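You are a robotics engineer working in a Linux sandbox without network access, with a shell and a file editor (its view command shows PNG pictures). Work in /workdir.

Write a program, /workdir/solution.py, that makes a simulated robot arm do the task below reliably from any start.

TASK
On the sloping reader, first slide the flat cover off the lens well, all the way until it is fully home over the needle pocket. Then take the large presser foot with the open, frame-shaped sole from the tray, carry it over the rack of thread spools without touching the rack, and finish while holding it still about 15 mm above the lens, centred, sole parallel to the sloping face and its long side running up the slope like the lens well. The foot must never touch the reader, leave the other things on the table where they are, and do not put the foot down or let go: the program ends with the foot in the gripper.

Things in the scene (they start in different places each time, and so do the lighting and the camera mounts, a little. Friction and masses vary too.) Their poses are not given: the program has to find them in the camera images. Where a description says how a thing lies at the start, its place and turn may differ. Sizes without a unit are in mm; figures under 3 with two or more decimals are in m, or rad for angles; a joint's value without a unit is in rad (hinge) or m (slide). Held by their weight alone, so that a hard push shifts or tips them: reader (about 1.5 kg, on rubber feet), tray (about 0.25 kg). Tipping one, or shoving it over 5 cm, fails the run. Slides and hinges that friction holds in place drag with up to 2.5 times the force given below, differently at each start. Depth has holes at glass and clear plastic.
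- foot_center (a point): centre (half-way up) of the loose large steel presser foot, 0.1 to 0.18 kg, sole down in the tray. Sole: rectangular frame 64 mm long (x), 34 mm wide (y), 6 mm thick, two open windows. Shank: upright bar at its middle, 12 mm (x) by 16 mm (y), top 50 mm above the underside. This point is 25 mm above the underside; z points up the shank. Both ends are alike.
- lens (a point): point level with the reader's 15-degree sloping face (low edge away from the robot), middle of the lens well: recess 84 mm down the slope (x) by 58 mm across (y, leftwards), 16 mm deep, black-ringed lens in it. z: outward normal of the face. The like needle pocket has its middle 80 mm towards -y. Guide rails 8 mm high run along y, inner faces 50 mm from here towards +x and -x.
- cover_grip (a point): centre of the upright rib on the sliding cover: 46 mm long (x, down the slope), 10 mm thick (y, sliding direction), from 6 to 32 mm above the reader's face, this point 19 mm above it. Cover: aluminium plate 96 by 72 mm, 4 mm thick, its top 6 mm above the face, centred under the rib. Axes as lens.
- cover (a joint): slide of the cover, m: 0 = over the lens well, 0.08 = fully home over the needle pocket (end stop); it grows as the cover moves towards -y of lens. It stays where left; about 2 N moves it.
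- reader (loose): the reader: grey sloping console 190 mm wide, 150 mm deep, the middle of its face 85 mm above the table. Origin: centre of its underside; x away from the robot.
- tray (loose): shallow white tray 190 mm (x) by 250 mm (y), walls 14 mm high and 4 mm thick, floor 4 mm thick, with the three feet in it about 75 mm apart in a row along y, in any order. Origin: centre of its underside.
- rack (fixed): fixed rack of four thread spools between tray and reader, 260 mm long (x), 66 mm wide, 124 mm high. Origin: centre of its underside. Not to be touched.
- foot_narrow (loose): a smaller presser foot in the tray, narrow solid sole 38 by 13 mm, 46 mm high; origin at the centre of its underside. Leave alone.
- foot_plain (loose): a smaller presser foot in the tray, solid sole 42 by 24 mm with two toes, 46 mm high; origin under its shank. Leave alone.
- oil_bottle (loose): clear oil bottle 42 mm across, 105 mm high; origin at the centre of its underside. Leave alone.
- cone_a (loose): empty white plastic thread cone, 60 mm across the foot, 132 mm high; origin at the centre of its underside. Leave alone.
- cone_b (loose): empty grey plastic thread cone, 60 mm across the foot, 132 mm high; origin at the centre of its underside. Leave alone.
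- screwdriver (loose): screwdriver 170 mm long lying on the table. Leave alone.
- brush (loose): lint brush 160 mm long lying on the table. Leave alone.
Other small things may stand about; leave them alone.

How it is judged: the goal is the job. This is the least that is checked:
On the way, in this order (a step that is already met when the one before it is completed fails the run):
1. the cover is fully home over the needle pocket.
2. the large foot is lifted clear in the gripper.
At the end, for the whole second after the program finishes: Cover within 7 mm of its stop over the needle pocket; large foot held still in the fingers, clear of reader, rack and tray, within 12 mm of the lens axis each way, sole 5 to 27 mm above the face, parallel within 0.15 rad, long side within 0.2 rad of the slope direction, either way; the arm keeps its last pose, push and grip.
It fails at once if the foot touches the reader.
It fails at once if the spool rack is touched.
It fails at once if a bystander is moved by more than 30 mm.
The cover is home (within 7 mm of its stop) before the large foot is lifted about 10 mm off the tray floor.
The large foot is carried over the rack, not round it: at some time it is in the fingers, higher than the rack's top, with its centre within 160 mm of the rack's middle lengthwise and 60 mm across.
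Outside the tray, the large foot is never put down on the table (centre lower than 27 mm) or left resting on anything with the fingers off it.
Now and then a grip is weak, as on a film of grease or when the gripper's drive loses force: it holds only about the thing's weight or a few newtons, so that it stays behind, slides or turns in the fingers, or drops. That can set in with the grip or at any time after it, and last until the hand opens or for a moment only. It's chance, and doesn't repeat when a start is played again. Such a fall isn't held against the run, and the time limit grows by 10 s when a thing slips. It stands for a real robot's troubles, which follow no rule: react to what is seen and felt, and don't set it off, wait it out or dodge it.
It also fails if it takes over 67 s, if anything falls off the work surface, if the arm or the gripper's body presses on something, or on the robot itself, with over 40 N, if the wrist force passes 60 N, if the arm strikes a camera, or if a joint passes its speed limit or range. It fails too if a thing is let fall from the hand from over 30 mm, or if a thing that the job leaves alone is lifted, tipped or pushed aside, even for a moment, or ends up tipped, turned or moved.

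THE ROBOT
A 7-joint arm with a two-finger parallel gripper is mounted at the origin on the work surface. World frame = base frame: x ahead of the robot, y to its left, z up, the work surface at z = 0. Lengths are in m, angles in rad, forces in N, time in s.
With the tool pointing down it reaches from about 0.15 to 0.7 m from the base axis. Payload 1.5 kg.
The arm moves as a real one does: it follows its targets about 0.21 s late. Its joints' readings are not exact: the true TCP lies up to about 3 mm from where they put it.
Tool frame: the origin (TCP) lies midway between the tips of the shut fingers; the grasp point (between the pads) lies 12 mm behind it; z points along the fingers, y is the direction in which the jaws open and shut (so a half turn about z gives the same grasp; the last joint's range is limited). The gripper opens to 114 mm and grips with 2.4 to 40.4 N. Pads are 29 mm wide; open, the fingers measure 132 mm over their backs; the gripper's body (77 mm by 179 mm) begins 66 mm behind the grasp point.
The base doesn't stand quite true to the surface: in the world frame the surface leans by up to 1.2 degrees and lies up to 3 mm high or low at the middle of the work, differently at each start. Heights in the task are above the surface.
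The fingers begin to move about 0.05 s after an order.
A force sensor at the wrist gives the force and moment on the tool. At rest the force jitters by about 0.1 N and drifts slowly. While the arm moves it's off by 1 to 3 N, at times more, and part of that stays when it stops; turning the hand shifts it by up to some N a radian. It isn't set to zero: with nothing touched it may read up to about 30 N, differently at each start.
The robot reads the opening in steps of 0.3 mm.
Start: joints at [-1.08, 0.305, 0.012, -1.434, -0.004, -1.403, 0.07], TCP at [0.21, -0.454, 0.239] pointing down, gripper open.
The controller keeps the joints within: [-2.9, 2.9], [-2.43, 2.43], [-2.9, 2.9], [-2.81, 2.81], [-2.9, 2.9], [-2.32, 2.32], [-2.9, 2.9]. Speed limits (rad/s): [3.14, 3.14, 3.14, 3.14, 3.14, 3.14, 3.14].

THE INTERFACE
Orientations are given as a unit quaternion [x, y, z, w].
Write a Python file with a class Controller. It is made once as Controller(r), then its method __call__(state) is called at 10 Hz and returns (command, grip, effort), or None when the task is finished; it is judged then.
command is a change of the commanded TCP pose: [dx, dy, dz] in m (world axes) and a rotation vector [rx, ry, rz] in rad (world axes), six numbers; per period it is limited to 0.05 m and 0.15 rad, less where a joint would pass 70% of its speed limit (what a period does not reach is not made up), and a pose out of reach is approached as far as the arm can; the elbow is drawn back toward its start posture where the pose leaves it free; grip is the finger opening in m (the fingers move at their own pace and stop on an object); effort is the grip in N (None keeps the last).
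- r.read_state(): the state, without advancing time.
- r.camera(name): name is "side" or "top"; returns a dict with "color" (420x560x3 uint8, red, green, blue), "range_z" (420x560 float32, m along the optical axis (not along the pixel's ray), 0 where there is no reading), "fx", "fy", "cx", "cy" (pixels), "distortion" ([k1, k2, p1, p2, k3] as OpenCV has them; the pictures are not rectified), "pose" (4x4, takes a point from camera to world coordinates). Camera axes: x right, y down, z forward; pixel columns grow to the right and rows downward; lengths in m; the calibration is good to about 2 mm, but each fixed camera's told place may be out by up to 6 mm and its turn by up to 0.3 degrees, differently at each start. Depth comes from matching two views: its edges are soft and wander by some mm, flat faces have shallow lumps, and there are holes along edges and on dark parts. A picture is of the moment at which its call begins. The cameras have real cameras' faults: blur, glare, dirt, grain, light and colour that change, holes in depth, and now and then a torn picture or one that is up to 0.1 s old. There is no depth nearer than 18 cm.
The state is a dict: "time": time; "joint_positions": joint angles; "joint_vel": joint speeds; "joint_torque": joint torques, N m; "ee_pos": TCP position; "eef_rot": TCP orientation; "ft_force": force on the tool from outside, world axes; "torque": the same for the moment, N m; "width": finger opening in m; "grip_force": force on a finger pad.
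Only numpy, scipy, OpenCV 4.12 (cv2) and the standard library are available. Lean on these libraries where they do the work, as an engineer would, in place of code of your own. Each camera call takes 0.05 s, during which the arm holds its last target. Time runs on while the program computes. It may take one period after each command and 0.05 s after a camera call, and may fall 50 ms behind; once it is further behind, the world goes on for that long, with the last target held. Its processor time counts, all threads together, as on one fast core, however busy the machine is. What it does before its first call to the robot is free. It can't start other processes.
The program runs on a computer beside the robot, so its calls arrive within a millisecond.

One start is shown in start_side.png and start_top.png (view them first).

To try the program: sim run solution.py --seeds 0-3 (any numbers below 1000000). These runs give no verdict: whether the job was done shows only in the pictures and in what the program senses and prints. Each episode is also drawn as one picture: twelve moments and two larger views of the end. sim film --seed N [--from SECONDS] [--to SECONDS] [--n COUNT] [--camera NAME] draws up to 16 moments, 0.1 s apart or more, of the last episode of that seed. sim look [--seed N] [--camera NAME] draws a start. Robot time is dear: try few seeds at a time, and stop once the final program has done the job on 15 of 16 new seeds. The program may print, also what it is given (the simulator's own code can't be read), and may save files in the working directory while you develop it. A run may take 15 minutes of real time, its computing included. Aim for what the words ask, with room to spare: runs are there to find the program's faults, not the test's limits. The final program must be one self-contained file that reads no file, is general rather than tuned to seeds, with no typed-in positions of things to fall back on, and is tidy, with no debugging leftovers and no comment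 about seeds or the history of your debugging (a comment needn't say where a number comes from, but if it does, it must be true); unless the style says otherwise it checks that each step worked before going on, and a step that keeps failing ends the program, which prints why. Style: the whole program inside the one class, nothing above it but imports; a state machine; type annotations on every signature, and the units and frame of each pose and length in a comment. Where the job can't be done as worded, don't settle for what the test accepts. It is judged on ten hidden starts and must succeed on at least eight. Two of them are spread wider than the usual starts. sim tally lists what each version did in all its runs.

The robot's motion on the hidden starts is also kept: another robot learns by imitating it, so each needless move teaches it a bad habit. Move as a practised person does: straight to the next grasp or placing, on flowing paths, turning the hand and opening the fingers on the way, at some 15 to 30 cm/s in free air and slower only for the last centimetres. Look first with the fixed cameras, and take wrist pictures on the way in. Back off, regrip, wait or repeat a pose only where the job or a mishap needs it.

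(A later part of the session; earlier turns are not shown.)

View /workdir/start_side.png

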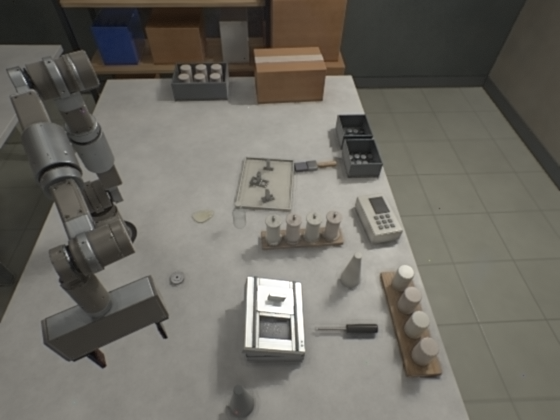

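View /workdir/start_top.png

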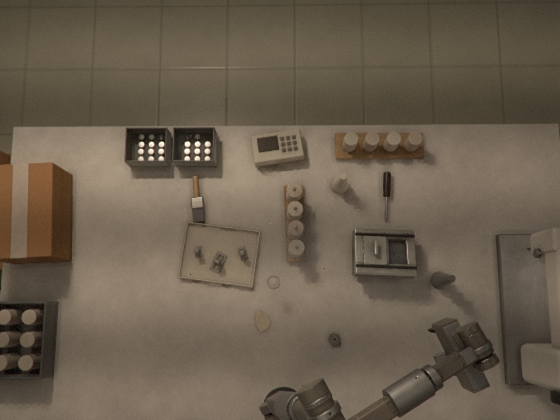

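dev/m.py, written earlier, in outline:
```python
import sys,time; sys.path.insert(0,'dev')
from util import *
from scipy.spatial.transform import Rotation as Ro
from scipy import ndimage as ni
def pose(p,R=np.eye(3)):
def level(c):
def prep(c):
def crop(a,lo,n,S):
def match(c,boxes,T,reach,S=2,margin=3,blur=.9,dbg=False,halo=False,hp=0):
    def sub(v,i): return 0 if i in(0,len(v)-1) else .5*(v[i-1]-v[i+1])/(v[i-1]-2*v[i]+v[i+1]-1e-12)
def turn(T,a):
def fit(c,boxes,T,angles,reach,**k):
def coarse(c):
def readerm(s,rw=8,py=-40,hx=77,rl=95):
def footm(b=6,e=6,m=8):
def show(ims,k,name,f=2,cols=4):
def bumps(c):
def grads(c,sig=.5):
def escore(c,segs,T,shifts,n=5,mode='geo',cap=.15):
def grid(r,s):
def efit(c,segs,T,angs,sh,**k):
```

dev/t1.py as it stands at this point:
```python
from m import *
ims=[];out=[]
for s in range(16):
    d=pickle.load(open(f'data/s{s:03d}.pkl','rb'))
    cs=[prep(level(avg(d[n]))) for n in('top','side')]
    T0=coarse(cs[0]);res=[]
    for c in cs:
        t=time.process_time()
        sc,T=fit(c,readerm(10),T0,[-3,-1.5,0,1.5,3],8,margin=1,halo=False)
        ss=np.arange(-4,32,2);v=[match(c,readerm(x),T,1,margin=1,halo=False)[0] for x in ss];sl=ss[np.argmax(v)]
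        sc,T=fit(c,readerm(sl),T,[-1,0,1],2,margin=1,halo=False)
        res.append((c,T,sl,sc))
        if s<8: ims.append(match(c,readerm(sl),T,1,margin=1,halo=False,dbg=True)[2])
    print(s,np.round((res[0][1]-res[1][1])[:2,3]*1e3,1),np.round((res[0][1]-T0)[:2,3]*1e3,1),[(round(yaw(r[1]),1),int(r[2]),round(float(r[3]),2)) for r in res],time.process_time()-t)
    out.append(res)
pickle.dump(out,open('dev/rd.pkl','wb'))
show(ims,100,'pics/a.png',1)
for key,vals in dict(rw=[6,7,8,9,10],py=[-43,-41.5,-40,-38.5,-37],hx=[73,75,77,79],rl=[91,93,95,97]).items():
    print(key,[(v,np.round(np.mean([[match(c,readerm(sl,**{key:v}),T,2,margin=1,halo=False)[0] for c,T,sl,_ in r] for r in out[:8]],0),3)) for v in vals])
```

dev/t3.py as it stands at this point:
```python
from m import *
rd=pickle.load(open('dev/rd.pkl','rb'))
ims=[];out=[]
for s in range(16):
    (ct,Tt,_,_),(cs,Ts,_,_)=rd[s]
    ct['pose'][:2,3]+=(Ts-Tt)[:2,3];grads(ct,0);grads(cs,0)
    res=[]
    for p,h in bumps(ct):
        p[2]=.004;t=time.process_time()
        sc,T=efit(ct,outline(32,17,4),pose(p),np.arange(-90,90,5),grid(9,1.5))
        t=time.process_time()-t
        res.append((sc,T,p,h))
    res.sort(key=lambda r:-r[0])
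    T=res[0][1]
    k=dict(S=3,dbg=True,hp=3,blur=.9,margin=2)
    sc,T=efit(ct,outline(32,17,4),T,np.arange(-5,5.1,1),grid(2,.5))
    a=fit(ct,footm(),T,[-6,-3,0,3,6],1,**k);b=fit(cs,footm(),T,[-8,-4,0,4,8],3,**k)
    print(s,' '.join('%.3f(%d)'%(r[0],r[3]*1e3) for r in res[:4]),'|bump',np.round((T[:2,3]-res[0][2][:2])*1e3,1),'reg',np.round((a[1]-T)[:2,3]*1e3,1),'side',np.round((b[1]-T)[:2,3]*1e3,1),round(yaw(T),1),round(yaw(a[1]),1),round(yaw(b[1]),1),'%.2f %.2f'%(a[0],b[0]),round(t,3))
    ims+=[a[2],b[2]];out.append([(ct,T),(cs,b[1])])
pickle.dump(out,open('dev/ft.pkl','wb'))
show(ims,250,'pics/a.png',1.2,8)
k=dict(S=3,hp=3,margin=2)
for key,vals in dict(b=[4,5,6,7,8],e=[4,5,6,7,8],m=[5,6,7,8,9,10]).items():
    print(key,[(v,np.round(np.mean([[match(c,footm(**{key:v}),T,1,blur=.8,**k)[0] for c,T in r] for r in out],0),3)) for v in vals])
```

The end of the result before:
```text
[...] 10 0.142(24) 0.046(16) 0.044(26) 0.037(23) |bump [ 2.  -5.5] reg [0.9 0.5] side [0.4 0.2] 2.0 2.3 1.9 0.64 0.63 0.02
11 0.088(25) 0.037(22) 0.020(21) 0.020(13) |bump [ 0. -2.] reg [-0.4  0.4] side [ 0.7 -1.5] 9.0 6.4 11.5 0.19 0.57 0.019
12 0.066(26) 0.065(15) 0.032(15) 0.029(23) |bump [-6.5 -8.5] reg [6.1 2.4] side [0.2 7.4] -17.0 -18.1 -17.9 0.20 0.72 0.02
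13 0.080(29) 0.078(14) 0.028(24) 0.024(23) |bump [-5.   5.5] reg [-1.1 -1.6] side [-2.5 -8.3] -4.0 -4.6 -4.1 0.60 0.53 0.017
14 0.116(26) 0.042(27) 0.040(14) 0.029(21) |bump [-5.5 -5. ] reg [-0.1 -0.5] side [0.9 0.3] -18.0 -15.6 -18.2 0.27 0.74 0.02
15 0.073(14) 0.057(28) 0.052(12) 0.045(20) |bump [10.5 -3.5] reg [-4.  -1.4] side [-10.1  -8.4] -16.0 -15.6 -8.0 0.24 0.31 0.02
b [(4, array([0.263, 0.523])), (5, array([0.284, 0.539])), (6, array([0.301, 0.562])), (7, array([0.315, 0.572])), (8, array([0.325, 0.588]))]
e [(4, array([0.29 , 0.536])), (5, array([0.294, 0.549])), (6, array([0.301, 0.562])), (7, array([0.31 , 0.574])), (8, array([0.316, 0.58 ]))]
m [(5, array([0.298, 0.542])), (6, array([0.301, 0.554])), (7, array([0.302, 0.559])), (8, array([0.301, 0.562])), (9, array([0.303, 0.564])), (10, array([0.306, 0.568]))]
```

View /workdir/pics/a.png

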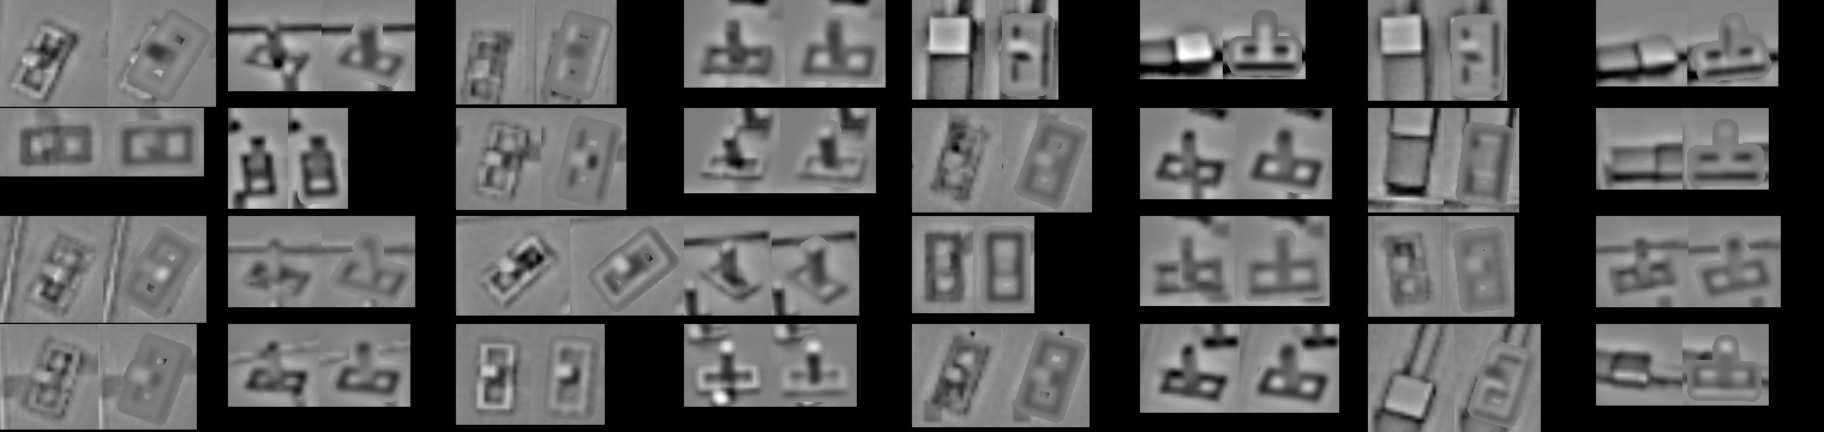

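```bash
cd /workdir; cat >> dev/m.py <<'E'
def match2(c,boxes,T,reach,S=2,margin=3,blur=.7,ao=1.5,mask=1.5,dbg=False,floor=.02,grad=True,sides=True):
    B=np.array(boxes,float);lo3=B[:,0:6:2]/1e3;hi3=B[:,1:6:2]/1e3
    cs=np.stack(np.meshgrid(*zip(lo3.min(0),hi3.max(0))),-1).reshape(-1,3)
    uv=proj(c,cs@T[:3,:3].T+T[:3,3]);lo=uv.min(0)-margin-1;n=np.ceil((uv.max(0)+margin+1-lo)*S).astype(int)
    L=np.linalg.inv(T)@c['pose'];inv=1/(L[:3,:3].astype(np.float32)@crop(c['rays'],lo,n,S).reshape(-1,3).T)
    dep=np.full(inv.shape[1],9,np.float32);lab=np.zeros(inv.shape[1],np.int16)
    for a,b,k in zip(lo3,hi3,B[:,6]):
        t0=(a-L[:3,3]).astype(np.float32)[:,None]*inv;t1=(b-L[:3,3]).astype(np.float32)[:,None]*inv
        nr=np.minimum(t0,t1);tn=nr.max(0);hit=(tn<np.maximum(t0,t1).min(0))&(tn<dep)
        dep[hit]=tn[hit];lab[hit]=1+3*k+(nr[:,hit].argmax(0) if sides else 0)
    lab=lab.reshape(n[1],n[0]);sil=(lab>0).astype(np.uint8)
    W=cv2.distanceTransform(1-sil,cv2.DIST_L2,3)<=margin*S
    if mask: W&=cv2.distanceTransform((lab<4).astype(np.uint8),cv2.DIST_L2,3)>mask*S
    cnt=np.bincount(lab[W])
    G=lambda a,s:cv2.GaussianBlur(a.astype(np.float32),(0,0),s*S)
    bs=[np.ones(lab.shape,np.float32)]+[G(lab==k,blur) for k in range(1,len(cnt)) if cnt[k]>4*S*S]
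    if ao: bs.append(G(G(sil,ao)*(1-sil),blur))
    A=np.array([b[W] for b in bs]).T;Q=np.linalg.qr(A)[0]
    r=int(reach*S);I=crop(c['g'],lo-r/S,n+2*r,S);I=I-I.mean()
    t=np.zeros(lab.shape,np.float32);e=[]
    for q in Q.T:
        t[W]=q;e.append(cv2.matchTemplate(I,t,cv2.TM_CCORR)**2)
    tot=cv2.matchTemplate(I*I,W.astype(np.float32),cv2.TM_CCORR)-e[0]
    sc=sum(e[1:])/(tot+W.sum()*floor**2)
    j,i=np.unravel_index(sc.argmax(),sc.shape)
    def sub(v,i): return 0 if i in(0,len(v)-1) else .5*(v[i-1]-v[i+1])/(v[i-1]-2*v[i]+v[i+1]-1e-12)
    sh=(np.array([i+sub(sc[j],i),j+sub(sc[:,i],j)])-r)/S
    p=T[:3,3];J=(proj(c,p+np.eye(3)[:2]*.001)-proj(c,p)).T/.001
    T2=T.copy();T2[:2,3]+=np.linalg.solve(J,sh)
    if dbg:
        Ic=I[j:j+n[1],i:i+n[0]];F=Ic.copy();F[W]=Q@(Q.T@Ic[W]);return sc.max(),T2,np.hstack([Ic,F])
    return sc.max(),T2
def fit2(c,boxes,T,angles,reach,**k):
    rs=[match2(c,boxes,turn(T,a),reach,**k) for a in angles];v=[r[0] for r in rs];i=int(np.argmax(v))
    d=0 if i in(0,len(v)-1) else .5*(v[i-1]-v[i+1])/(v[i-1]-2*v[i]+v[i+1])*(angles[1]-angles[0])
    return match2(c,boxes,turn(rs[i][1],d),.7,**k)
E
cat > dev/t4.py <<'E'
from m import *
rd=pickle.load(open('dev/rd.pkl','rb'))
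ims=[];out=[]
for s in range(16):
    (ct,Tt,_,_),(cs,Ts,_,_)=rd[s]
    ct['pose'][:2,3]+=(Ts-Tt)[:2,3];grads(ct,0);grads(cs,0)
    res=[]
    for p,h in bumps(ct):
        if h<.019: continue
        p[2]=.004
        sc,T=efit(ct,outline(32,17,4),pose(p),np.arange(-90,90,5),grid(9,1.5))
        s2,T2=fit2(ct,footm(7,7,8),pose(p),np.arange(-100,101,10),3,floor=.04)
        res.append((sc,T,p,h,s2,T2))
    res.sort(key=lambda r:-r[0])
    T=res[0][1];T[:3,3]=res[0][2]
    k=dict(S=3,dbg=True)
    a=fit2(ct,footm(7,7,8),T,[-8,-4,0,4,8],4,**k);T=a[1];b=fit2(cs,footm(7,7,8),T,[-8,-4,0,4,8],3,mask=0,**k)
    print(s,' '.join('%.3f(%.2f)'%(r[0],r[4]) for r in res[:4]),'|bump',np.round((T[:2,3]-res[0][2][:2])*1e3,1),'side',np.round((b[1]-T)[:2,3]*1e3,1),round(yaw(res[0][1]),1),round(yaw(a[1]),1),round(yaw(b[1]),1),'%.2f %.2f'%(a[0],b[0]))
    ims+=[a[2],b[2]];out.append([(ct,T),(cs,b[1])])
pickle.dump(out,open('dev/ft.pkl','wb'))
show(ims,150,'pics/a.png',1.2,8)
k=dict(S=3)
for key,vals in dict(b=[4,5,6,7,8],e=[4,5,6,7,8],m=[5,6,7,8,9,10]).items():
    print(key,[(v,np.round(np.mean([[match2(c,footm(**{key:v}),T,1,**k)[0] for c,T in r] for r in out],0),3)) for v in vals])
for key,vals in dict(blur=[.4,.55,.7,.85,1],ao=[0,.7,1,1.5,2,3]).items():
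    print(key,[(v,np.round(np.mean([[match2(c,footm(7,7,8),T,1,**k,**{key:v})[0] for c,T in r] for r in out],0),3)) for v in vals])
E
OMP_NUM_THREADS=1 python3 dev/t4.py
```

View /workdir/pics/a.png

```text
0 0.086(0.44) 0.037(0.23) 0.027(0.21) |bump [ 1.1 -3.8] side [-3.8 -1.3] -25.0 -24.9 -23.1 0.45 0.62
1 0.073(0.61) 0.038(0.37) 0.030(0.39) |bump [-0.4 -0.7] side [ 2.7 -3.2] -5.0 -13.0 -11.8 0.66 0.85
2 0.091(0.44) 0.038(0.32) 0.030(0.25) |bump [-0.8 -4.5] side [-0.1  3.3] -10.0 -8.6 -10.3 0.50 0.64
3 0.049(0.53) 0.033(0.40) 0.031(0.36) |bump [ -4.3 -13.5] side [ 1.1 -2.9] -0.0 3.5 -4.5 0.57 0.79
4 0.126(0.77) 0.050(0.41) 0.030(0.40) |bump [ 1.1 -3.2] side [-3.7  7.1] -90.0 -85.9 -87.9 0.83 0.82
5 0.076(0.46) 0.032(0.25) 0.022(0.24) |bump [ 1.  -2.4] side [-1.6  5.6] -15.0 -13.9 -10.3 0.52 0.76
6 0.103(0.61) 0.043(0.36) 0.039(0.38) |bump [ 1.9 -1.6] side [ 2.2 -0.5] -15.0 -14.8 -15.2 0.63 0.80
7 0.107(0.61) 0.038(0.38) 0.021(0.36) |bump [-1.9  1.5] side [1.9 5.8] 40.0 38.0 42.0 0.64 0.73
8 0.071(0.54) 0.041(0.38) 0.023(0.27) |bump [-0.6 -2.2] side [-1.  -0.5] -25.0 -25.2 -21.5 0.59 0.72
9 0.078(0.47) 0.027(0.24) 0.019(0.22) |bump [ 0.2 -7.8] side [-5.8 -2. ] -50.0 -51.1 -51.5 0.48 0.79
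10 0.142(0.75) 0.044(0.39) 0.037(0.37) |bump [ 3.4 -6.4] side [ 1.2 -3.1] -0.0 -0.5 -3.9 0.79 0.75
11 0.088(0.65) 0.037(0.37) 0.020(0.28) |bump [ 1.6 -0.6] side [-0.5 -2.9] 10.0 13.6 12.2 0.67 0.78
12 0.066(0.60) 0.029(0.28) 0.020(0.23) |bump [-0.4 -3.7] side [-6.2  3.2] -15.0 -17.8 -19.9 0.64 0.84
13 0.080(0.59) 0.028(0.17) 0.024(0.24) |bump [-4.6  4.2] side [-2.6 -7. ] -5.0 -4.5 -4.2 0.53 0.60
14 0.116(0.63) 0.042(0.43) 0.029(0.30) |bump [-6.9 -2.9] side [ 1.6 -2.4] -15.0 -19.2 -17.7 0.66 0.86
15 0.057(0.49) 0.045(0.37) 0.024(0.22) |bump [-1.6  0.3] side [1.8 0.5] -5.0 -2.6 -1.9 0.54 0.76
b [(4, array([0.488, 0.612])), (5, array([0.526, 0.63 ])), (6, array([0.563, 0.641])), (7, array([0.595, 0.655])), (8, array([0.615, 0.663]))]
e [(4, array([0.521, 0.628])), (5, array([0.543, 0.635])), (6, array([0.563, 0.641])), (7, array([0.578, 0.646])), (8, array([0.588, 0.65 ]))]
m [(5, array([0.536, 0.635])), (6, array([0.54 , 0.637])), (7, array([0.551, 0.639])), (8, array([0.563, 0.641])), (9, array([0.574, 0.643])), (10, array([0.586, 0.645]))]
blur [(0.4, array([0.567, 0.637])), (0.55, array([0.589, 0.649])), (0.7, array([0.606, 0.659])), (0.85, array([0.618, 0.666])), (1, array([0.624, 0.67 ]))]
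ao [(0, array([0.372, 0.611])), (0.7, array([0.504, 0.638])), (1, array([0.544, 0.647])), (1.5, array([0.606, 0.659])), (2, array([0.637, 0.668])), (3, array([0.641, 0.675]))]
```

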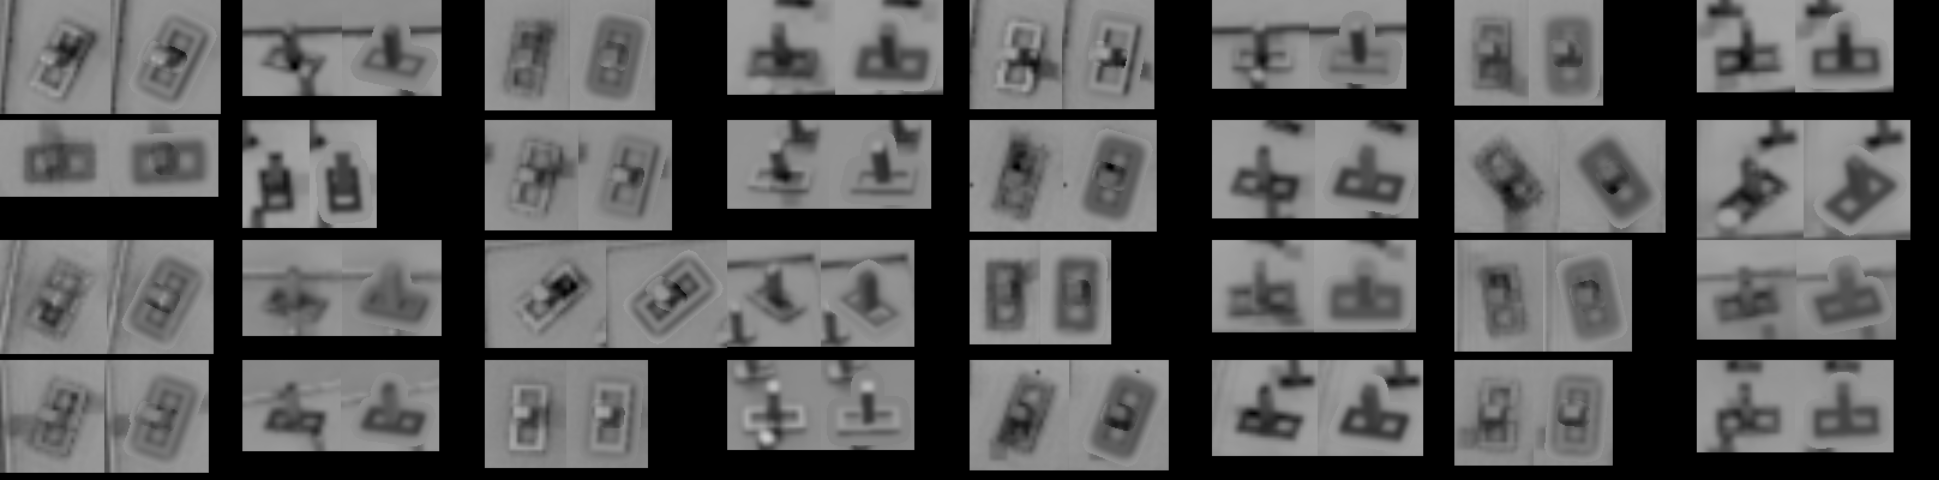

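```bash
cd /workdir; cat > dev/t5.py <<'E'
from m import *
ims=[];out=[]
def hm(x=20,y=87.5,z0=-184,z1=-95,w=24):
    return [(-x,x,-y,y,z0,z1,0),(-w,w,-w,w,-260,z0,1)]
for s in range(16):
    d=pickle.load(open(f'data/s{s:03d}.pkl','rb'))
    st=d['state'];T=pose(st['ee_pos'],Ro.from_quat(st['eef_rot']).as_matrix())
    c=prep(avg(d['side']));ct=prep(avg(d['top']))
    L=(cloud(c).reshape(-1,3)-T[:3,3])@T[:3,:3]*1e3
    top=np.median(L[(abs(L[:,0])<11)&(abs(abs(L[:,1])-55)<20)&(abs(L[:,2]+184)<15),2])
    fr=np.median(L[(abs(L[:,0]-20)<15)&(abs(L[:,1])<70)&(abs(L[:,2]+140)<25),0])
    Lt=(cloud(ct).reshape(-1,3)-T[:3,3])@T[:3,:3]*1e3
    T1=T.copy();T1[:3,3]+=T[:3,2]*(top+184)/1e3
    sc,T2,im=match2(c,hm(),T1,6,S=1,margin=4,ao=0,mask=4,dbg=True)
    e=(T2-T)[:3,3]@T[:3,:3]*1e3
    k=plane(cloud(c))[0]
    print(s,'top %.1f front %.1f'%(top,fr),np.round(e,1),'halfwidth %.1f'%(fr-e[0]),'%.2f'%sc,'table %.1f -> %.1f'%(1e3*k@[.45,0,1],1e3*k@[.45,0,1]+e[2]))
    ims.append(im);out.append((c,T2))
show(ims,100,'pics/a.png',1.2,4)
for key,vals in dict(x=[18,19,20,21,22,23],y=[85,86,87,88,89,90],z1=[-100,-98,-96,-94,-92,-90,-88],z0=[-188,-186,-184,-182]).items():
    print(key,[(v,round(float(np.mean([match2(c,hm(**{key:v}),T,3,S=2,margin=4,ao=0,mask=4)[0] for c,T in out[:8]])),3)) for v in vals])
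E
OMP_NUM_THREADS=1 python3 dev/t5.py
```

View /workdir/pics/a.png

```text
0 top -184.3 front 20.7 [-0.5  1.8 -0.3] halfwidth 21.1 0.67 table 3.9 -> 3.7
1 top -182.6 front 22.4 [ 1.  -0.4  1.4] halfwidth 21.5 0.77 table 1.3 -> 2.7
2 top -179.7 front 18.0 [-3.9 -5.8  4.3] halfwidth 21.9 0.67 table -3.6 -> 0.7
3 top -182.2 front 19.0 [-3.4 -1.9  1.8] halfwidth 22.3 0.77 table -7.1 -> -5.3
4 top -182.4 front 20.8 [ 1.  -0.6  1.6] halfwidth 19.8 0.66 table 3.7 -> 5.2
5 top -186.1 front 21.6 [-0.3  3.3 -2.1] halfwidth 21.8 0.65 table 4.0 -> 1.9
6 top -184.3 front 17.1 [-4.2 -4.  -0.3] halfwidth 21.3 0.80 table 5.4 -> 5.1
7 top -183.2 front 17.4 [-5.4  3.1  0.8] halfwidth 22.9 0.65 table -0.7 -> 0.0
8 top -183.2 front 24.6 [ 2.3 -4.   0.8] halfwidth 22.3 0.47 table -1.3 -> -0.5
9 top -176.7 front 16.0 [-6.4  3.7  7.3] halfwidth 22.4 0.62 table -7.3 -> -0.1
10 top -186.3 front 14.8 [-7.  -3.  -2.3] halfwidth 21.7 0.77 table 5.9 -> 3.6
11 top -187.8 front 22.9 [ 2.1 -2.  -3.8] halfwidth 20.8 0.62 table 1.1 -> -2.6
12 top -184.3 front 16.9 [-11.8  -2.4  -0.3] halfwidth 28.6 0.25 table 0.8 -> 0.5
13 top -189.1 front 20.5 [-1.5  4.9 -5.2] halfwidth 22.0 0.71 table 8.0 -> 2.8
14 top -182.0 front 22.8 [-0.8  2.8  2. ] halfwidth 23.6 0.52 table -0.7 -> 1.2
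15 top -182.0 front 16.3 [-11.6   5.5   2. ] halfwidth 28.0 0.51 table -5.3 -> -3.3
x [(18, 0.687), (19, 0.695), (20, 0.701), (21, 0.708), (22, 0.713), (23, 0.716)]
y [(85, 0.677), (86, 0.683), (87, 0.697), (88, 0.705), (89, 0.709), (90, 0.705)]
z1 [(-100, 0.705), (-98, 0.706), (-96, 0.704), (-94, 0.699), (-92, 0.691), (-90, 0.681), (-88, 0.67)]
z0 [(-188, 0.687), (-186, 0.696), (-184, 0.701), (-182, 0.704)]
```

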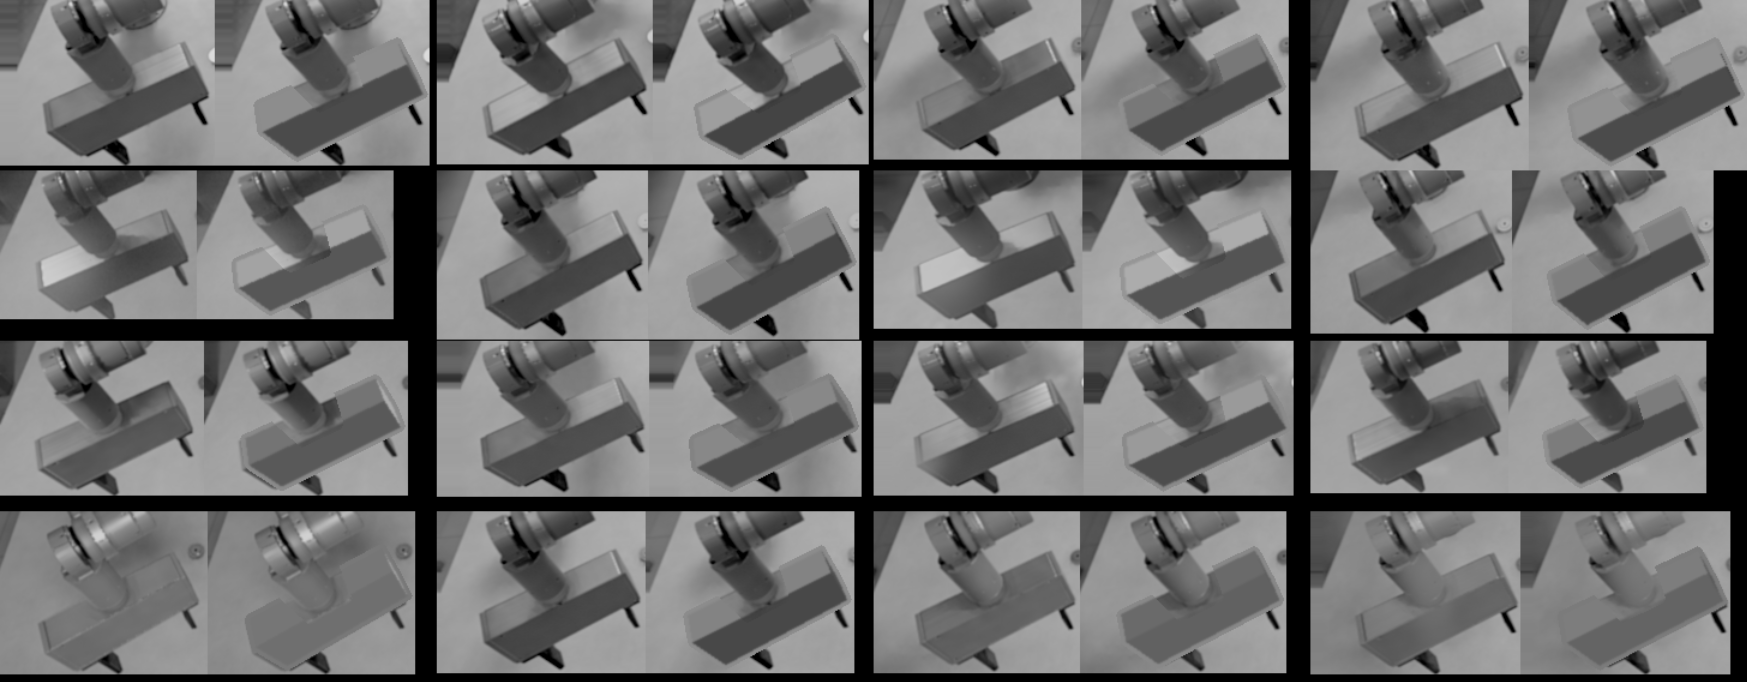

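```bash
cd /workdir; cat > solution.py <<'E'
import cv2
import numpy as np
from scipy import ndimage
from scipy.spatial.transform import Rotation, Slerp


class Controller:
    PERIOD = 0.1
    CRUISE = 0.26
    CAREFUL = 0.07
    ACCEL = 0.55
    SPIN = 1.1
    TRAVEL = 0.165
    SLOPE = np.radians(15.0)
    FACE_HEIGHT = 0.085
    LENS_Y = 0.040
    STROKE = 0.080
    RIB_TIP = 0.016
    SHANK_TIP = 0.016
    HOVER = 0.015
    FOOT = np.array([(-32, 32, -17, -9, 0, 6, 1), (-32, 32, 9, 17, 0, 6, 1), (-32, -24, -17, 17, 0, 6, 1),
                     (24, 32, -17, 17, 0, 6, 1), (-9, 9, -17, 17, 0, 6, 1), (-6, 6, -8, 8, 6, 50, 2)])
    READER = np.array([(-76, 76, -95, 95, -1, 0, 1), (-42, 42, -69, -11, 0, 0.1, 2), (50, 58, -94, 94, 0, 8, 3),
                       (-58, -50, -94, 94, 0, 8, 3), (-44, 44, -22, 74, 0, 6, 4)])

    def __init__(self, r):
        cv2.setNumThreads(1)
        self.r = r
        self.state = "survey"
        self.command = None
        self.path = []
        self.opening = 0.114
        self.effort = 20.0
        self.rays = {}
        self.fix = {"side": np.eye(4), "top": np.eye(4)}
        self.since = 0.0

    def __call__(self, state):
        self.now = state
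        self.tcp = self._pose(state["ee_pos"], Rotation.from_quat(state["eef_rot"]).as_matrix())
        if self.command is None:
            self.command = self.tcp.copy()
        following = getattr(self, "_" + self.state)()
        if following:
            self.state, self.since = following, state["time"]
        if self.state in ("done", "failed"):
            return None
        target = self.path.pop(0) if self.path else self.command
        step = np.r_[target[:3, 3] - self.command[:3, 3],
                     Rotation.from_matrix(target[:3, :3] @ self.command[:3, :3].T).as_rotvec()]
        self.command = target
        return step, self.opening, self.effort

    def _survey(self):
        side, top = self._view("side", 3), self._view("top", 4)
        tables = [self._fit_table(v) for v in (side, top)]
        lean = Rotation.from_matrix([t[:3, :3] for t in tables]).mean().as_matrix()
        shift = self._housing_error(side)
        self.table = self._pose(tables[0][:3, 3] - shift, lean)
        for v, t in zip((side, top), tables):
            self._move_view(v, self.table @ np.linalg.inv(t))
        face = self._find_reader(top)
        fs, ft = [self._align(v, self.READER, face, np.radians([-3, -1.5, 0, 1.5, 3]), 8, hide=4, margin=1, halo=0)[1] for v in (side, top)]
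        self.dbg = dict(shift=shift, ds=(fs - ft)[:3, 3])
        self._move_view(top, self._pose((fs - ft)[:3, 3]))
        self.face = self._pose(fs[:3, 3], Rotation.from_matrix([fs[:3, :3], ft[:3, :3]]).mean().as_matrix())
        ribs = []
        for v in (side, top):
            p = self._into(self.face, v["points"])
            m = (abs(p[..., 0]) < 0.03) & (abs(p[..., 1]) < 0.07) & (p[..., 2] > 0.016)
            ribs.append(np.average(p[m, 1], weights=p[m, 2] - 0.016))
        self.dbg["ribs"] = ribs
        self.foot = self._find_foot(top, side)
        self.dbg.update(face=self.face.copy(), foot=self.foot.copy(), table=self.table.copy())
        self.rib = self._pose(self._out(self.face, [0, np.mean(ribs), self.RIB_TIP]), self._down(self._yaw(self.face)))
        over = self._raised(self.rib, self.TRAVEL)
        self._plan([(over, self.CRUISE), (self._lifted(self.rib, 0.025), self.CRUISE), (self.rib, self.CAREFUL)])
        self.opening = 0.05
        return "reach_rib"

    def _reach_rib(self):
        if not self._arrived():
            return None
        self.opening, self.effort = 0.0, 8.0
        return "grip_rib"

    def _grip_rib(self):
        if self.now["time"] - self.since < 0.8:
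            return None
        self.f0 = self.now["ft_force"]
        self.snap("rib")
        near = self._pose(self._out(self.face, [0, -0.040 + 0.005, self.RIB_TIP]), self.rib[:3, :3])
        far = self._pose(self._out(self.face, [0, -0.040 - 0.012, self.RIB_TIP]), self.rib[:3, :3])
        self._plan([(near, 0.09), (far, 0.01)])
        return "slide"

    def _slide(self):
        f = (self.now["ft_force"] - self.f0) @ self.face[:3, 1]
        if self.path and not (self._into(self.face, self.tcp[:3, 3])[1] < -0.03 and (f > 9 or self.now["width"] > 0.013)):
            return None
        self.path = []
        self.stop = self._into(self.face, self.tcp[:3, 3])[1]
        self.opening = 0.044
        return "release"

    def _release(self):
        if self.now["width"] < 0.03:
            return None
        yaw = self._yaw(self.foot)
        options = [y for y in yaw + np.pi * np.array([-1.5, -.5, .5, 1.5]) if abs(np.arctan2(self.foot[1, 3], self.foot[0, 3]) - y) < 2.4]
        yaw = min(options, key=lambda y: abs(y - self._yaw(self.face)))
        self.grasp = self._pose(self._out(self.foot, [0, 0, self.SHANK_TIP]), self._down(yaw))
        self._plan([(self._raised(self.command, self.TRAVEL), self.CRUISE), (self._raised(self.grasp, self.TRAVEL), self.CRUISE),
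                    (self._lifted(self.grasp, 0.035), self.CRUISE), (self.grasp, self.CAREFUL)])
        return "reach_foot"

    def _reach_foot(self):
        if not self._arrived():
            return None
        self.opening, self.effort = 0.0, 35.0
        return "grip_foot"

    def _grip_foot(self):
        if self.now["time"] - self.since < 0.8:
            return None
        self.snap("foot")
        self.held = np.linalg.inv(self.grasp) @ self.foot
        goals = [self._pose(self._out(self.face, [0, self.LENS_Y, self.HOVER]), self.face[:3, :3] @ np.diag([s, s, 1])) @ np.linalg.inv(self.held) for s in (1, -1)]
        self.goal = max(goals, key=lambda g: np.trace(g[:3, :3].T @ self.grasp[:3, :3]))
        h = self.TRAVEL + self.SHANK_TIP
        self._plan([(self._raised(self.command, h), self.CRUISE), (self._raised(self._lifted(self.goal, 0.07), h), self.CRUISE),
                    (self._lifted(self.goal, 0.03), self.CRUISE), (self.goal, 0.04)])
        return "carry"

    def _carry(self):
        if not self._arrived():
            return None
        return "hold"

    def _hold(self):
        if self.now["time"] - self.since < 0.8:
            return None
        self.snap("end")
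        return "done"

    def snap(self, tag):
        pass

    def _arrived(self):
        return not self.path and np.abs(self.now["joint_vel"]).max() < 0.06

    def _plan(self, legs):
        poses = [self.command] + [p for p, _ in legs]
        corners = np.array([p[:3, 3] for p in poses])
        lengths = np.maximum(np.linalg.norm(np.diff(corners, axis=0), axis=1), 1e-6)
        heading = np.diff(corners, axis=0) / lengths[:, None]
        knots = np.r_[0, np.cumsum(lengths)]
        s = np.linspace(0, knots[-1], 400)
        xyz = np.column_stack([np.interp(s, knots, c) for c in corners.T])
        for i in range(1, len(legs)):
            radius = min(0.08, 0.65 * lengths[i - 1], 0.65 * lengths[i])
            xyz += np.outer(np.maximum(radius - abs(s - knots[i]), 0) ** 2 / (4 * radius), heading[i] - heading[i - 1])
        turn = Slerp(knots, Rotation.from_matrix([p[:3, :3] for p in poses]))(s)
        ds = np.linalg.norm(np.diff(xyz, axis=0), axis=1) + 1e-9
        spin = (turn[1:] * turn[:-1].inv()).magnitude() + 1e-9
        speed = np.array([v for _, v in legs])[np.searchsorted(knots, s[1:-1]) - 1]
        speed = np.r_[0, np.minimum(speed, self.SPIN * (ds / spin)[1:]), 0]
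        arc = 2 * self.ACCEL * np.r_[0, np.cumsum(ds)]
        speed = np.sqrt(np.maximum(np.minimum(np.minimum.accumulate(speed ** 2 - arc) + arc,
                                   np.minimum.accumulate((speed ** 2 + arc)[::-1])[::-1] - arc), 0))
        t = np.r_[0, np.cumsum(2 * ds / (speed[1:] + speed[:-1]))]
        ticks = np.linspace(0, t[-1], int(np.ceil(t[-1] / self.PERIOD)) + 1)[1:]
        index = np.rint(np.interp(ticks, t, np.arange(len(t)))).astype(int)
        self.path = [self._pose(xyz[i], turn[i].as_matrix()) for i in index]

    def _down(self, yaw):
        return self.table[:3, :3] @ Rotation.from_euler("ZX", [yaw, np.pi]).as_matrix()

    def _raised(self, pose, height):
        return self._pose(pose[:3, 3] + self.table[:3, 2] * (height - self._into(self.table, pose[:3, 3])[2]), pose[:3, :3])

    def _lifted(self, pose, d):
        return pose @ self._pose([0, 0, -d])

    @staticmethod
    def _yaw(pose):
        return np.arctan2(-pose[0, 1], pose[1, 1])

    @staticmethod
    def _pose(position, rotation=None):
        pose = np.eye(4)
        pose[:3, 3] = position
        if rotation is not None:
            pose[:3, :3] = rotation
        return pose

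    @staticmethod
    def _into(frame, points):
        return (np.asarray(points) - frame[:3, 3]) @ frame[:3, :3]

    @staticmethod
    def _out(frame, points):
        return np.asarray(points) @ frame[:3, :3].T + frame[:3, 3]

    def _view(self, name, count):
        shots = [self.r.camera(name) for _ in range(count)]
        first = shots[0]
        matrix = np.array([[first["fx"], 0, first["cx"]], [0, first["fy"], first["cy"]], [0, 0, 1]])
        rows, cols = first["range_z"].shape
        if name not in self.rays:
            pixels = np.dstack(np.meshgrid(np.arange(cols), np.arange(rows))).astype(np.float32)
            flat = cv2.undistortPoints(pixels.reshape(-1, 1, 2), matrix, np.asarray(first["distortion"]))
            self.rays[name] = np.dstack([flat.reshape(rows, cols, 2), np.ones((rows, cols), np.float32)])
        grey = np.mean([cv2.cvtColor(s["color"], cv2.COLOR_RGB2GRAY) for s in shots], axis=0, dtype=np.float32)
        depths = np.array([s["range_z"] for s in shots])
        seen = (depths > 0).sum(axis=0)
        depth = np.where(seen > 0, depths.sum(axis=0) / np.maximum(seen, 1), np.nan)
        pose = self.fix[name] @ first["pose"]
        return {"name": name, "shade": np.log(grey + 8), "matrix": matrix, "distortion": np.asarray(first["distortion"]), "pose": pose,
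                "points": self._out(pose, self.rays[name] * depth[..., None])}

    def _move_view(self, view, change):
        self.fix[view["name"]] = change @ self.fix[view["name"]]
        view["pose"] = change @ view["pose"]
        view["points"] = self._out(change, view["points"])

    def _project(self, view, points):
        local = self._into(view["pose"], points).reshape(-1, 3)
        return cv2.projectPoints(local, np.zeros(3), np.zeros(3), view["matrix"], view["distortion"])[0].reshape(-1, 2)

    def _in_reach(self, p):
        return (p[..., 0] > 0.15) & (p[..., 0] < 0.75) & (abs(p[..., 1]) < 0.62)

    def _fit_table(self, view):
        p = view["points"][::2, ::2].reshape(-1, 3)
        p = p[self._in_reach(p) & (abs(p[:, 2]) < 0.035)]
        design = np.c_[p[:, :2] - [0.45, 0], np.ones(len(p))]
        keep = np.ones(len(p), bool)
        for band in (0.012, 0.008, 0.006, 0.006):
            plane = np.linalg.lstsq(design[keep], p[keep, 2], rcond=None)[0]
            keep = abs(design @ plane - p[:, 2]) < band
        return self._pose([0.45, 0, plane[2]], Rotation.from_rotvec([plane[1], -plane[0], 0]).as_matrix())

    def _housing_error(self, view):
        p = self._into(self.tcp, view["points"].reshape(-1, 3))
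        p = p[(abs(p[:, 0]) < 0.04) & (abs(p[:, 1]) < 0.11) & (abs(p[:, 2] + 0.15) < 0.05)]
        facing = np.sign(self._into(self.tcp, view["pose"][:3, 3])[0])
        front = np.median(p[(facing * p[:, 0] > 0.005) & (abs(p[:, 1]) < 0.07) & (abs(p[:, 2] + 0.14) < 0.025), 0])
        dx = front - facing * 0.020
        dz = np.median(p[(abs(p[:, 0] - dx) < 0.011) & (abs(abs(p[:, 1]) - 0.055) < 0.02) & (p[:, 2] < -0.168), 2]) + 0.1835
        band = p[(abs(p[:, 0] - front) < 0.004) & (abs(p[:, 2] - dz + 0.145) < 0.03), 1]
        return self.tcp[:3, :3] @ [dx, np.percentile(band, [1, 99]).mean(), dz]

    def _find_reader(self, top):
        p = self._into(self.table, top["points"])
        mask = ndimage.binary_opening((p[..., 2] > 0.055) & (p[..., 2] < 0.135) & self._in_reach(top["points"]), iterations=2)
        labels, _ = ndimage.label(mask)
        blob = p[labels == 1 + np.argmax(np.bincount(labels.ravel())[1:])]
        centre, size, angle = cv2.minAreaRect(blob[:, :2].astype(np.float32))
        yaw = np.radians(angle if size[0] < size[1] else angle - 90)
        return self.table @ self._pose([*centre, self.FACE_HEIGHT], Rotation.from_euler("ZY", [yaw, self.SLOPE]).as_matrix())

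    def _find_foot(self, top, side):
        z = self._into(self.table, top["points"])[..., 2].astype(np.float32)
        height = cv2.GaussianBlur(np.nan_to_num(z), (0, 0), 1.3) / np.maximum(cv2.GaussianBlur(np.isfinite(z).astype(np.float32), (0, 0), 1.3), 1e-3)
        window = np.ones((13, 13), np.uint8)
        ground = cv2.morphologyEx(height, cv2.MORPH_OPEN, window)
        peaks = (height == cv2.dilate(height, window)) & (height - ground > 0.015) & (height < 0.06) & (abs(ground) < 0.015)
        camera = np.linalg.inv(self.table) @ top["pose"]
        found = []
        for ray in self.rays["top"][peaks] @ camera[:3, :3].T:
            spot = camera[:3, 3] + ray * (0.035 - camera[2, 3]) / ray[2]
            guess = self.table @ self._pose([spot[0], spot[1], 0.004])
            if not self._in_reach(guess[:3, 3]):
                continue
            score, pose = self._align(top, self.FOOT, guess, np.radians(np.arange(-96, 97, 12)), 5, hide=2)
            check, other = self._match(side, self.FOOT, pose, 3)
            found.append((score + check, pose, score, check, other))
        found.sort(key=lambda f: -f[0])
        self.dbg["feet"] = [(round(float(f[2]), 2), round(float(f[3]), 2)) for f in found]
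        self.dbg["foot_side"] = found[0][4]
        return found[0][1]

    def _align(self, view, model, pose, turns, reach, **options):
        def turned(p, angle):
            return self._pose(p[:3, 3], Rotation.from_rotvec(angle * self.table[:3, 2]).as_matrix() @ p[:3, :3])
        fits = [self._match(view, model, turned(pose, a), reach, **options) for a in turns]
        scores = np.array([f[0] for f in fits])
        best = int(scores.argmax())
        return self._match(view, model, turned(fits[best][1], self._vertex(scores, best) * (turns[1] - turns[0])), 1, **options)

    @staticmethod
    def _vertex(values, i):
        if i in (0, len(values) - 1):
            return 0.0
        return 0.5 * (values[i - 1] - values[i + 1]) / (values[i - 1] - 2 * values[i] + values[i + 1] - 1e-12)

    def _match(self, view, model, pose, reach, hide=0, margin=3, halo=2.3):
        zoom = 2

        def crop(image, corner, size):
            warp = np.array([[1 / zoom, 0, corner[0]], [0, 1 / zoom, corner[1]]])
            return cv2.warpAffine(image, warp, tuple(size), flags=cv2.INTER_LINEAR | cv2.WARP_INVERSE_MAP, borderMode=cv2.BORDER_REPLICATE)

        def blur(image, sigma):
            return cv2.GaussianBlur(image.astype(np.float32), (0, 0), sigma * zoom)

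        def distance(mask):
            return cv2.distanceTransform((~mask).astype(np.uint8), cv2.DIST_L2, 3) / zoom

        lows, highs = model[:, 0:6:2] / 1000, model[:, 1:6:2] / 1000
        hull = self._project(view, self._out(pose, np.stack(np.meshgrid(*zip(lows.min(0), highs.max(0))), -1)))
        corner = hull.min(0) - margin - 1
        size = np.ceil((hull.max(0) + margin + 1 - corner) * zoom).astype(int)
        camera = (np.linalg.inv(pose) @ view["pose"]).astype(np.float32)
        inverse = 1 / (camera[:3, :3] @ crop(self.rays[view["name"]], corner, size).reshape(-1, 3).T + 1e-9)
        nearest = np.full(inverse.shape[1], np.inf, np.float32)
        faces = np.zeros(inverse.shape[1], int)
        for low, high, part in zip(lows, highs, model[:, 6]):
            a, b = [(end - camera[:3, 3]).astype(np.float32)[:, None] * inverse for end in (low, high)]
            entries = np.minimum(a, b)
            entry = entries.max(0)
            hit = (entry < np.maximum(a, b).min(0)) & (entry < nearest)
            nearest[hit] = entry[hit]
            faces[hit] = 3 * part + (entries[:, hit].argmax(0) if halo else 0)
        faces = faces.reshape(size[1], size[0])
        body = faces > 0
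        window = distance(body) <= margin
        if hide:
            window &= distance(faces // 3 == hide) > 1.5
        areas = np.bincount(faces[window])
        layers = [np.ones(body.shape, np.float32)]
        layers += [blur(faces == k, 0.85) for k in range(1, len(areas)) if areas[k] > 4 * zoom ** 2]
        if halo:
            layers.append(blur(blur(body, halo) * ~body, 0.85))
        basis = np.linalg.qr(np.column_stack([layer[window] for layer in layers]))[0]
        patch = crop(view["shade"], corner - reach, size + 2 * reach * zoom)
        patch -= patch.mean()
        template = np.zeros(body.shape, np.float32)
        energy = []
        for column in basis.T:
            template[window] = column
            energy.append(cv2.matchTemplate(patch, template, cv2.TM_CCORR) ** 2)
        spread = cv2.matchTemplate(patch ** 2, window.astype(np.float32), cv2.TM_CCORR) - energy[0]
        score = sum(energy[1:]) / (spread + window.sum() * 0.04 ** 2)
        row, col = np.unravel_index(score.argmax(), score.shape)
        shift = np.array([col + self._vertex(score[row], col), row + self._vertex(score[:, col], row)]) / zoom - reach
        axes = self.table[:3, :2]
        probes = self._project(view, pose[:3, 3] + np.vstack([np.zeros(3), 0.001 * axes.T]))
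        move = axes @ np.linalg.solve((probes[1:] - probes[0]).T / 0.001, shift)
        return float(score[row, col]), self._pose(pose[:3, 3] + move, pose[:3, :3])
E
cat > dev/offline.py <<'E'
import sys,pickle,time,numpy as np
sys.path.insert(0,'.')
from solution import Controller
np.set_printoptions(precision=1,suppress=True,linewidth=200)
class R:
    def __init__(s,d):s.d=d;s.i={'top':0,'side':0}
    def camera(s,n):s.i[n]+=1;return s.d[n][(s.i[n]-1)%len(s.d[n])]
    def read_state(s):return s.d['state']
for s in range(16):
    d=pickle.load(open(f'data/s{s:03d}.pkl','rb'));c=Controller(R(d));t=time.process_time();c(d['state']);g=c.dbg
    print(s,'%.2fs'%(time.process_time()-t),g['shift']*1e3,g['ds']*1e3,np.array(g['ribs'])*1e3,'tbl %.1f'%(g['table'][2,3]*1e3),g['foot'][:2,3]*1e3,(g['foot_side']-g['foot'])[:2,3]*1e3,g['feet'])
E
OMP_NUM_THREADS=1 python3 dev/offline.py
```

```text
0 0.72s [-0.6 -1.1  0.7] [-5.9 -2.8 -0. ] [25.1 23.3] tbl 3.2 [411.7 456. ] [-4.  -6.7] [(0.48, 0.62), (0.41, 0.46), (0.42, 0.41)]
1 1.06s [ 3.8 -0.9 -0.9] [  4.6 -13.4  -0.1] [27.1 25.1] tbl 2.0 [426.6 137.1] [ 1.3 -3.7] [(0.7, 0.85), (0.64, 0.53), (0.53, 0.62), (0.62, 0.49), (0.52, 0.55), (0.3, 0.43)]
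2 0.83s [ 4.8  4.5 -3.8] [-1.   7.1  0.1] [25.6 28.5] tbl 0.1 [ 742.2 -305.8] [-1.4 -0.5] [(0.56, 0.64), (0.5, 0.61), (0.51, 0.51), (0.42, 0.55)]
3 0.80s [ 1.6  1.9 -1.4] [2.6 5.4 0.1] [35.  36.3] tbl -5.8 [489.  210.5] [ 1.7 -2.8] [(0.65, 0.8), (0.56, 0.61), (0.48, 0.6), (0.55, 0.42)]
4 0.91s [-1.7 -1.6 -1.1] [ 3.2 -0.6 -0. ] [25.8 21.8] tbl 4.7 [508.  316.6] [-4.4  0.8] [(0.82, 0.8), (0.6, 0.5), (0.51, 0.56), (0.62, 0.45), (0.36, 0.5)]
5 0.61s [-0.9 -2.2  2.6] [ 0.7 -2.6 -0.1] [41.3 37.6] tbl 1.4 [383.4 326.1] [-2.6 -4.6] [(0.57, 0.74), (0.41, 0.41), (0.34, 0.44)]
6 0.83s [2.9 4.5 0.9] [ 3.2  6.5 -0. ] [20.6 14.1] tbl 4.4 [427.2 231.3] [ 0.8 -0.1] [(0.69, 0.79), (0.58, 0.62), (0.59, 0.54), (0.48, 0.51), (0.62, 0.33)]
7 0.69s [-2.5  1.6 -0.4] [-3.5  4.   0. ] [31.9 32.2] tbl -0.4 [412.1 130.4] [3.2 3.1] [(0.66, 0.73), (0.54, 0.64), (0.59, 0.51), (0.54, 0.34)]
8 0.72s [-1.1 -5.5 -0.6] [-1.5 -3.5  0. ] [22.6 24.5] tbl -0.8 [453.2 357.9] [-0.3 -0.5] [(0.59, 0.73), (0.55, 0.6), (0.38, 0.46), (0.45, 0.37)]
9 0.84s [-1.9  3.4 -6.6] [-10.6   5.    0.1] [35.1 37. ] tbl -0.8 [458.5 433.2] [ -5.9 -10.6] [(0.52, 0.78), (0.51, 0.5), (0.51, 0.46), (0.35, 0.58), (0.43, 0.41)]
10 0.88s [-0.5  5.5  3. ] [-0.7  6.5  0.1] [24.2 23.2] tbl 2.9 [489.9  77.2] [ 0.5 -1.4] [(0.79, 0.75), (0.64, 0.6), (0.6, 0.51), (0.5, 0.53), (0.43, 0.48)]
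11 0.73s [ 2.6 -2.1  4.3] [9.1 0.8 0.1] [24.  25.8] tbl -3.1 [488.7 266.2] [-1.1 -3.6] [(0.68, 0.78), (0.54, 0.64), (0.55, 0.5), (0.46, 0.58)]
12 0.99s [-3.7  1.7  0.9] [-6.7 -3.2 -0.1] [36.4 36.9] tbl -0.1 [413.4 483.4] [-5.8  0.3] [(0.55, 0.83), (0.59, 0.64), (0.44, 0.58), (0.43, 0.56), (0.46, 0.48), (0.44, 0.34)]
13 0.63s [-1.7 -1.5  5.6] [-10.5  -5.4   0.1] [24.2 23.7] tbl 2.3 [538.1 285.2] [-1.  -4.3] [(0.38, 0.54), (0.29, 0.32), (0.13, 0.45)]
14 0.80s [ 0.6 -2.9 -1.4] [ 1.5 -8.7  0.1] [38.1 34.1] tbl 0.7 [349.  285.7] [ 3.1 -5.1] [(0.7, 0.87), (0.56, 0.68), (0.46, 0.57), (0.51, 0.47)]
15 0.64s [-1.4  3.4 -1.4] [-1.5 -2.1 -0. ] [31.7 28.1] tbl -3.9 [427.4 241.9] [ 3.2 -6.6] [(0.53, 0.6), (0.61, 0.46), (0.37, 0.53)]
```

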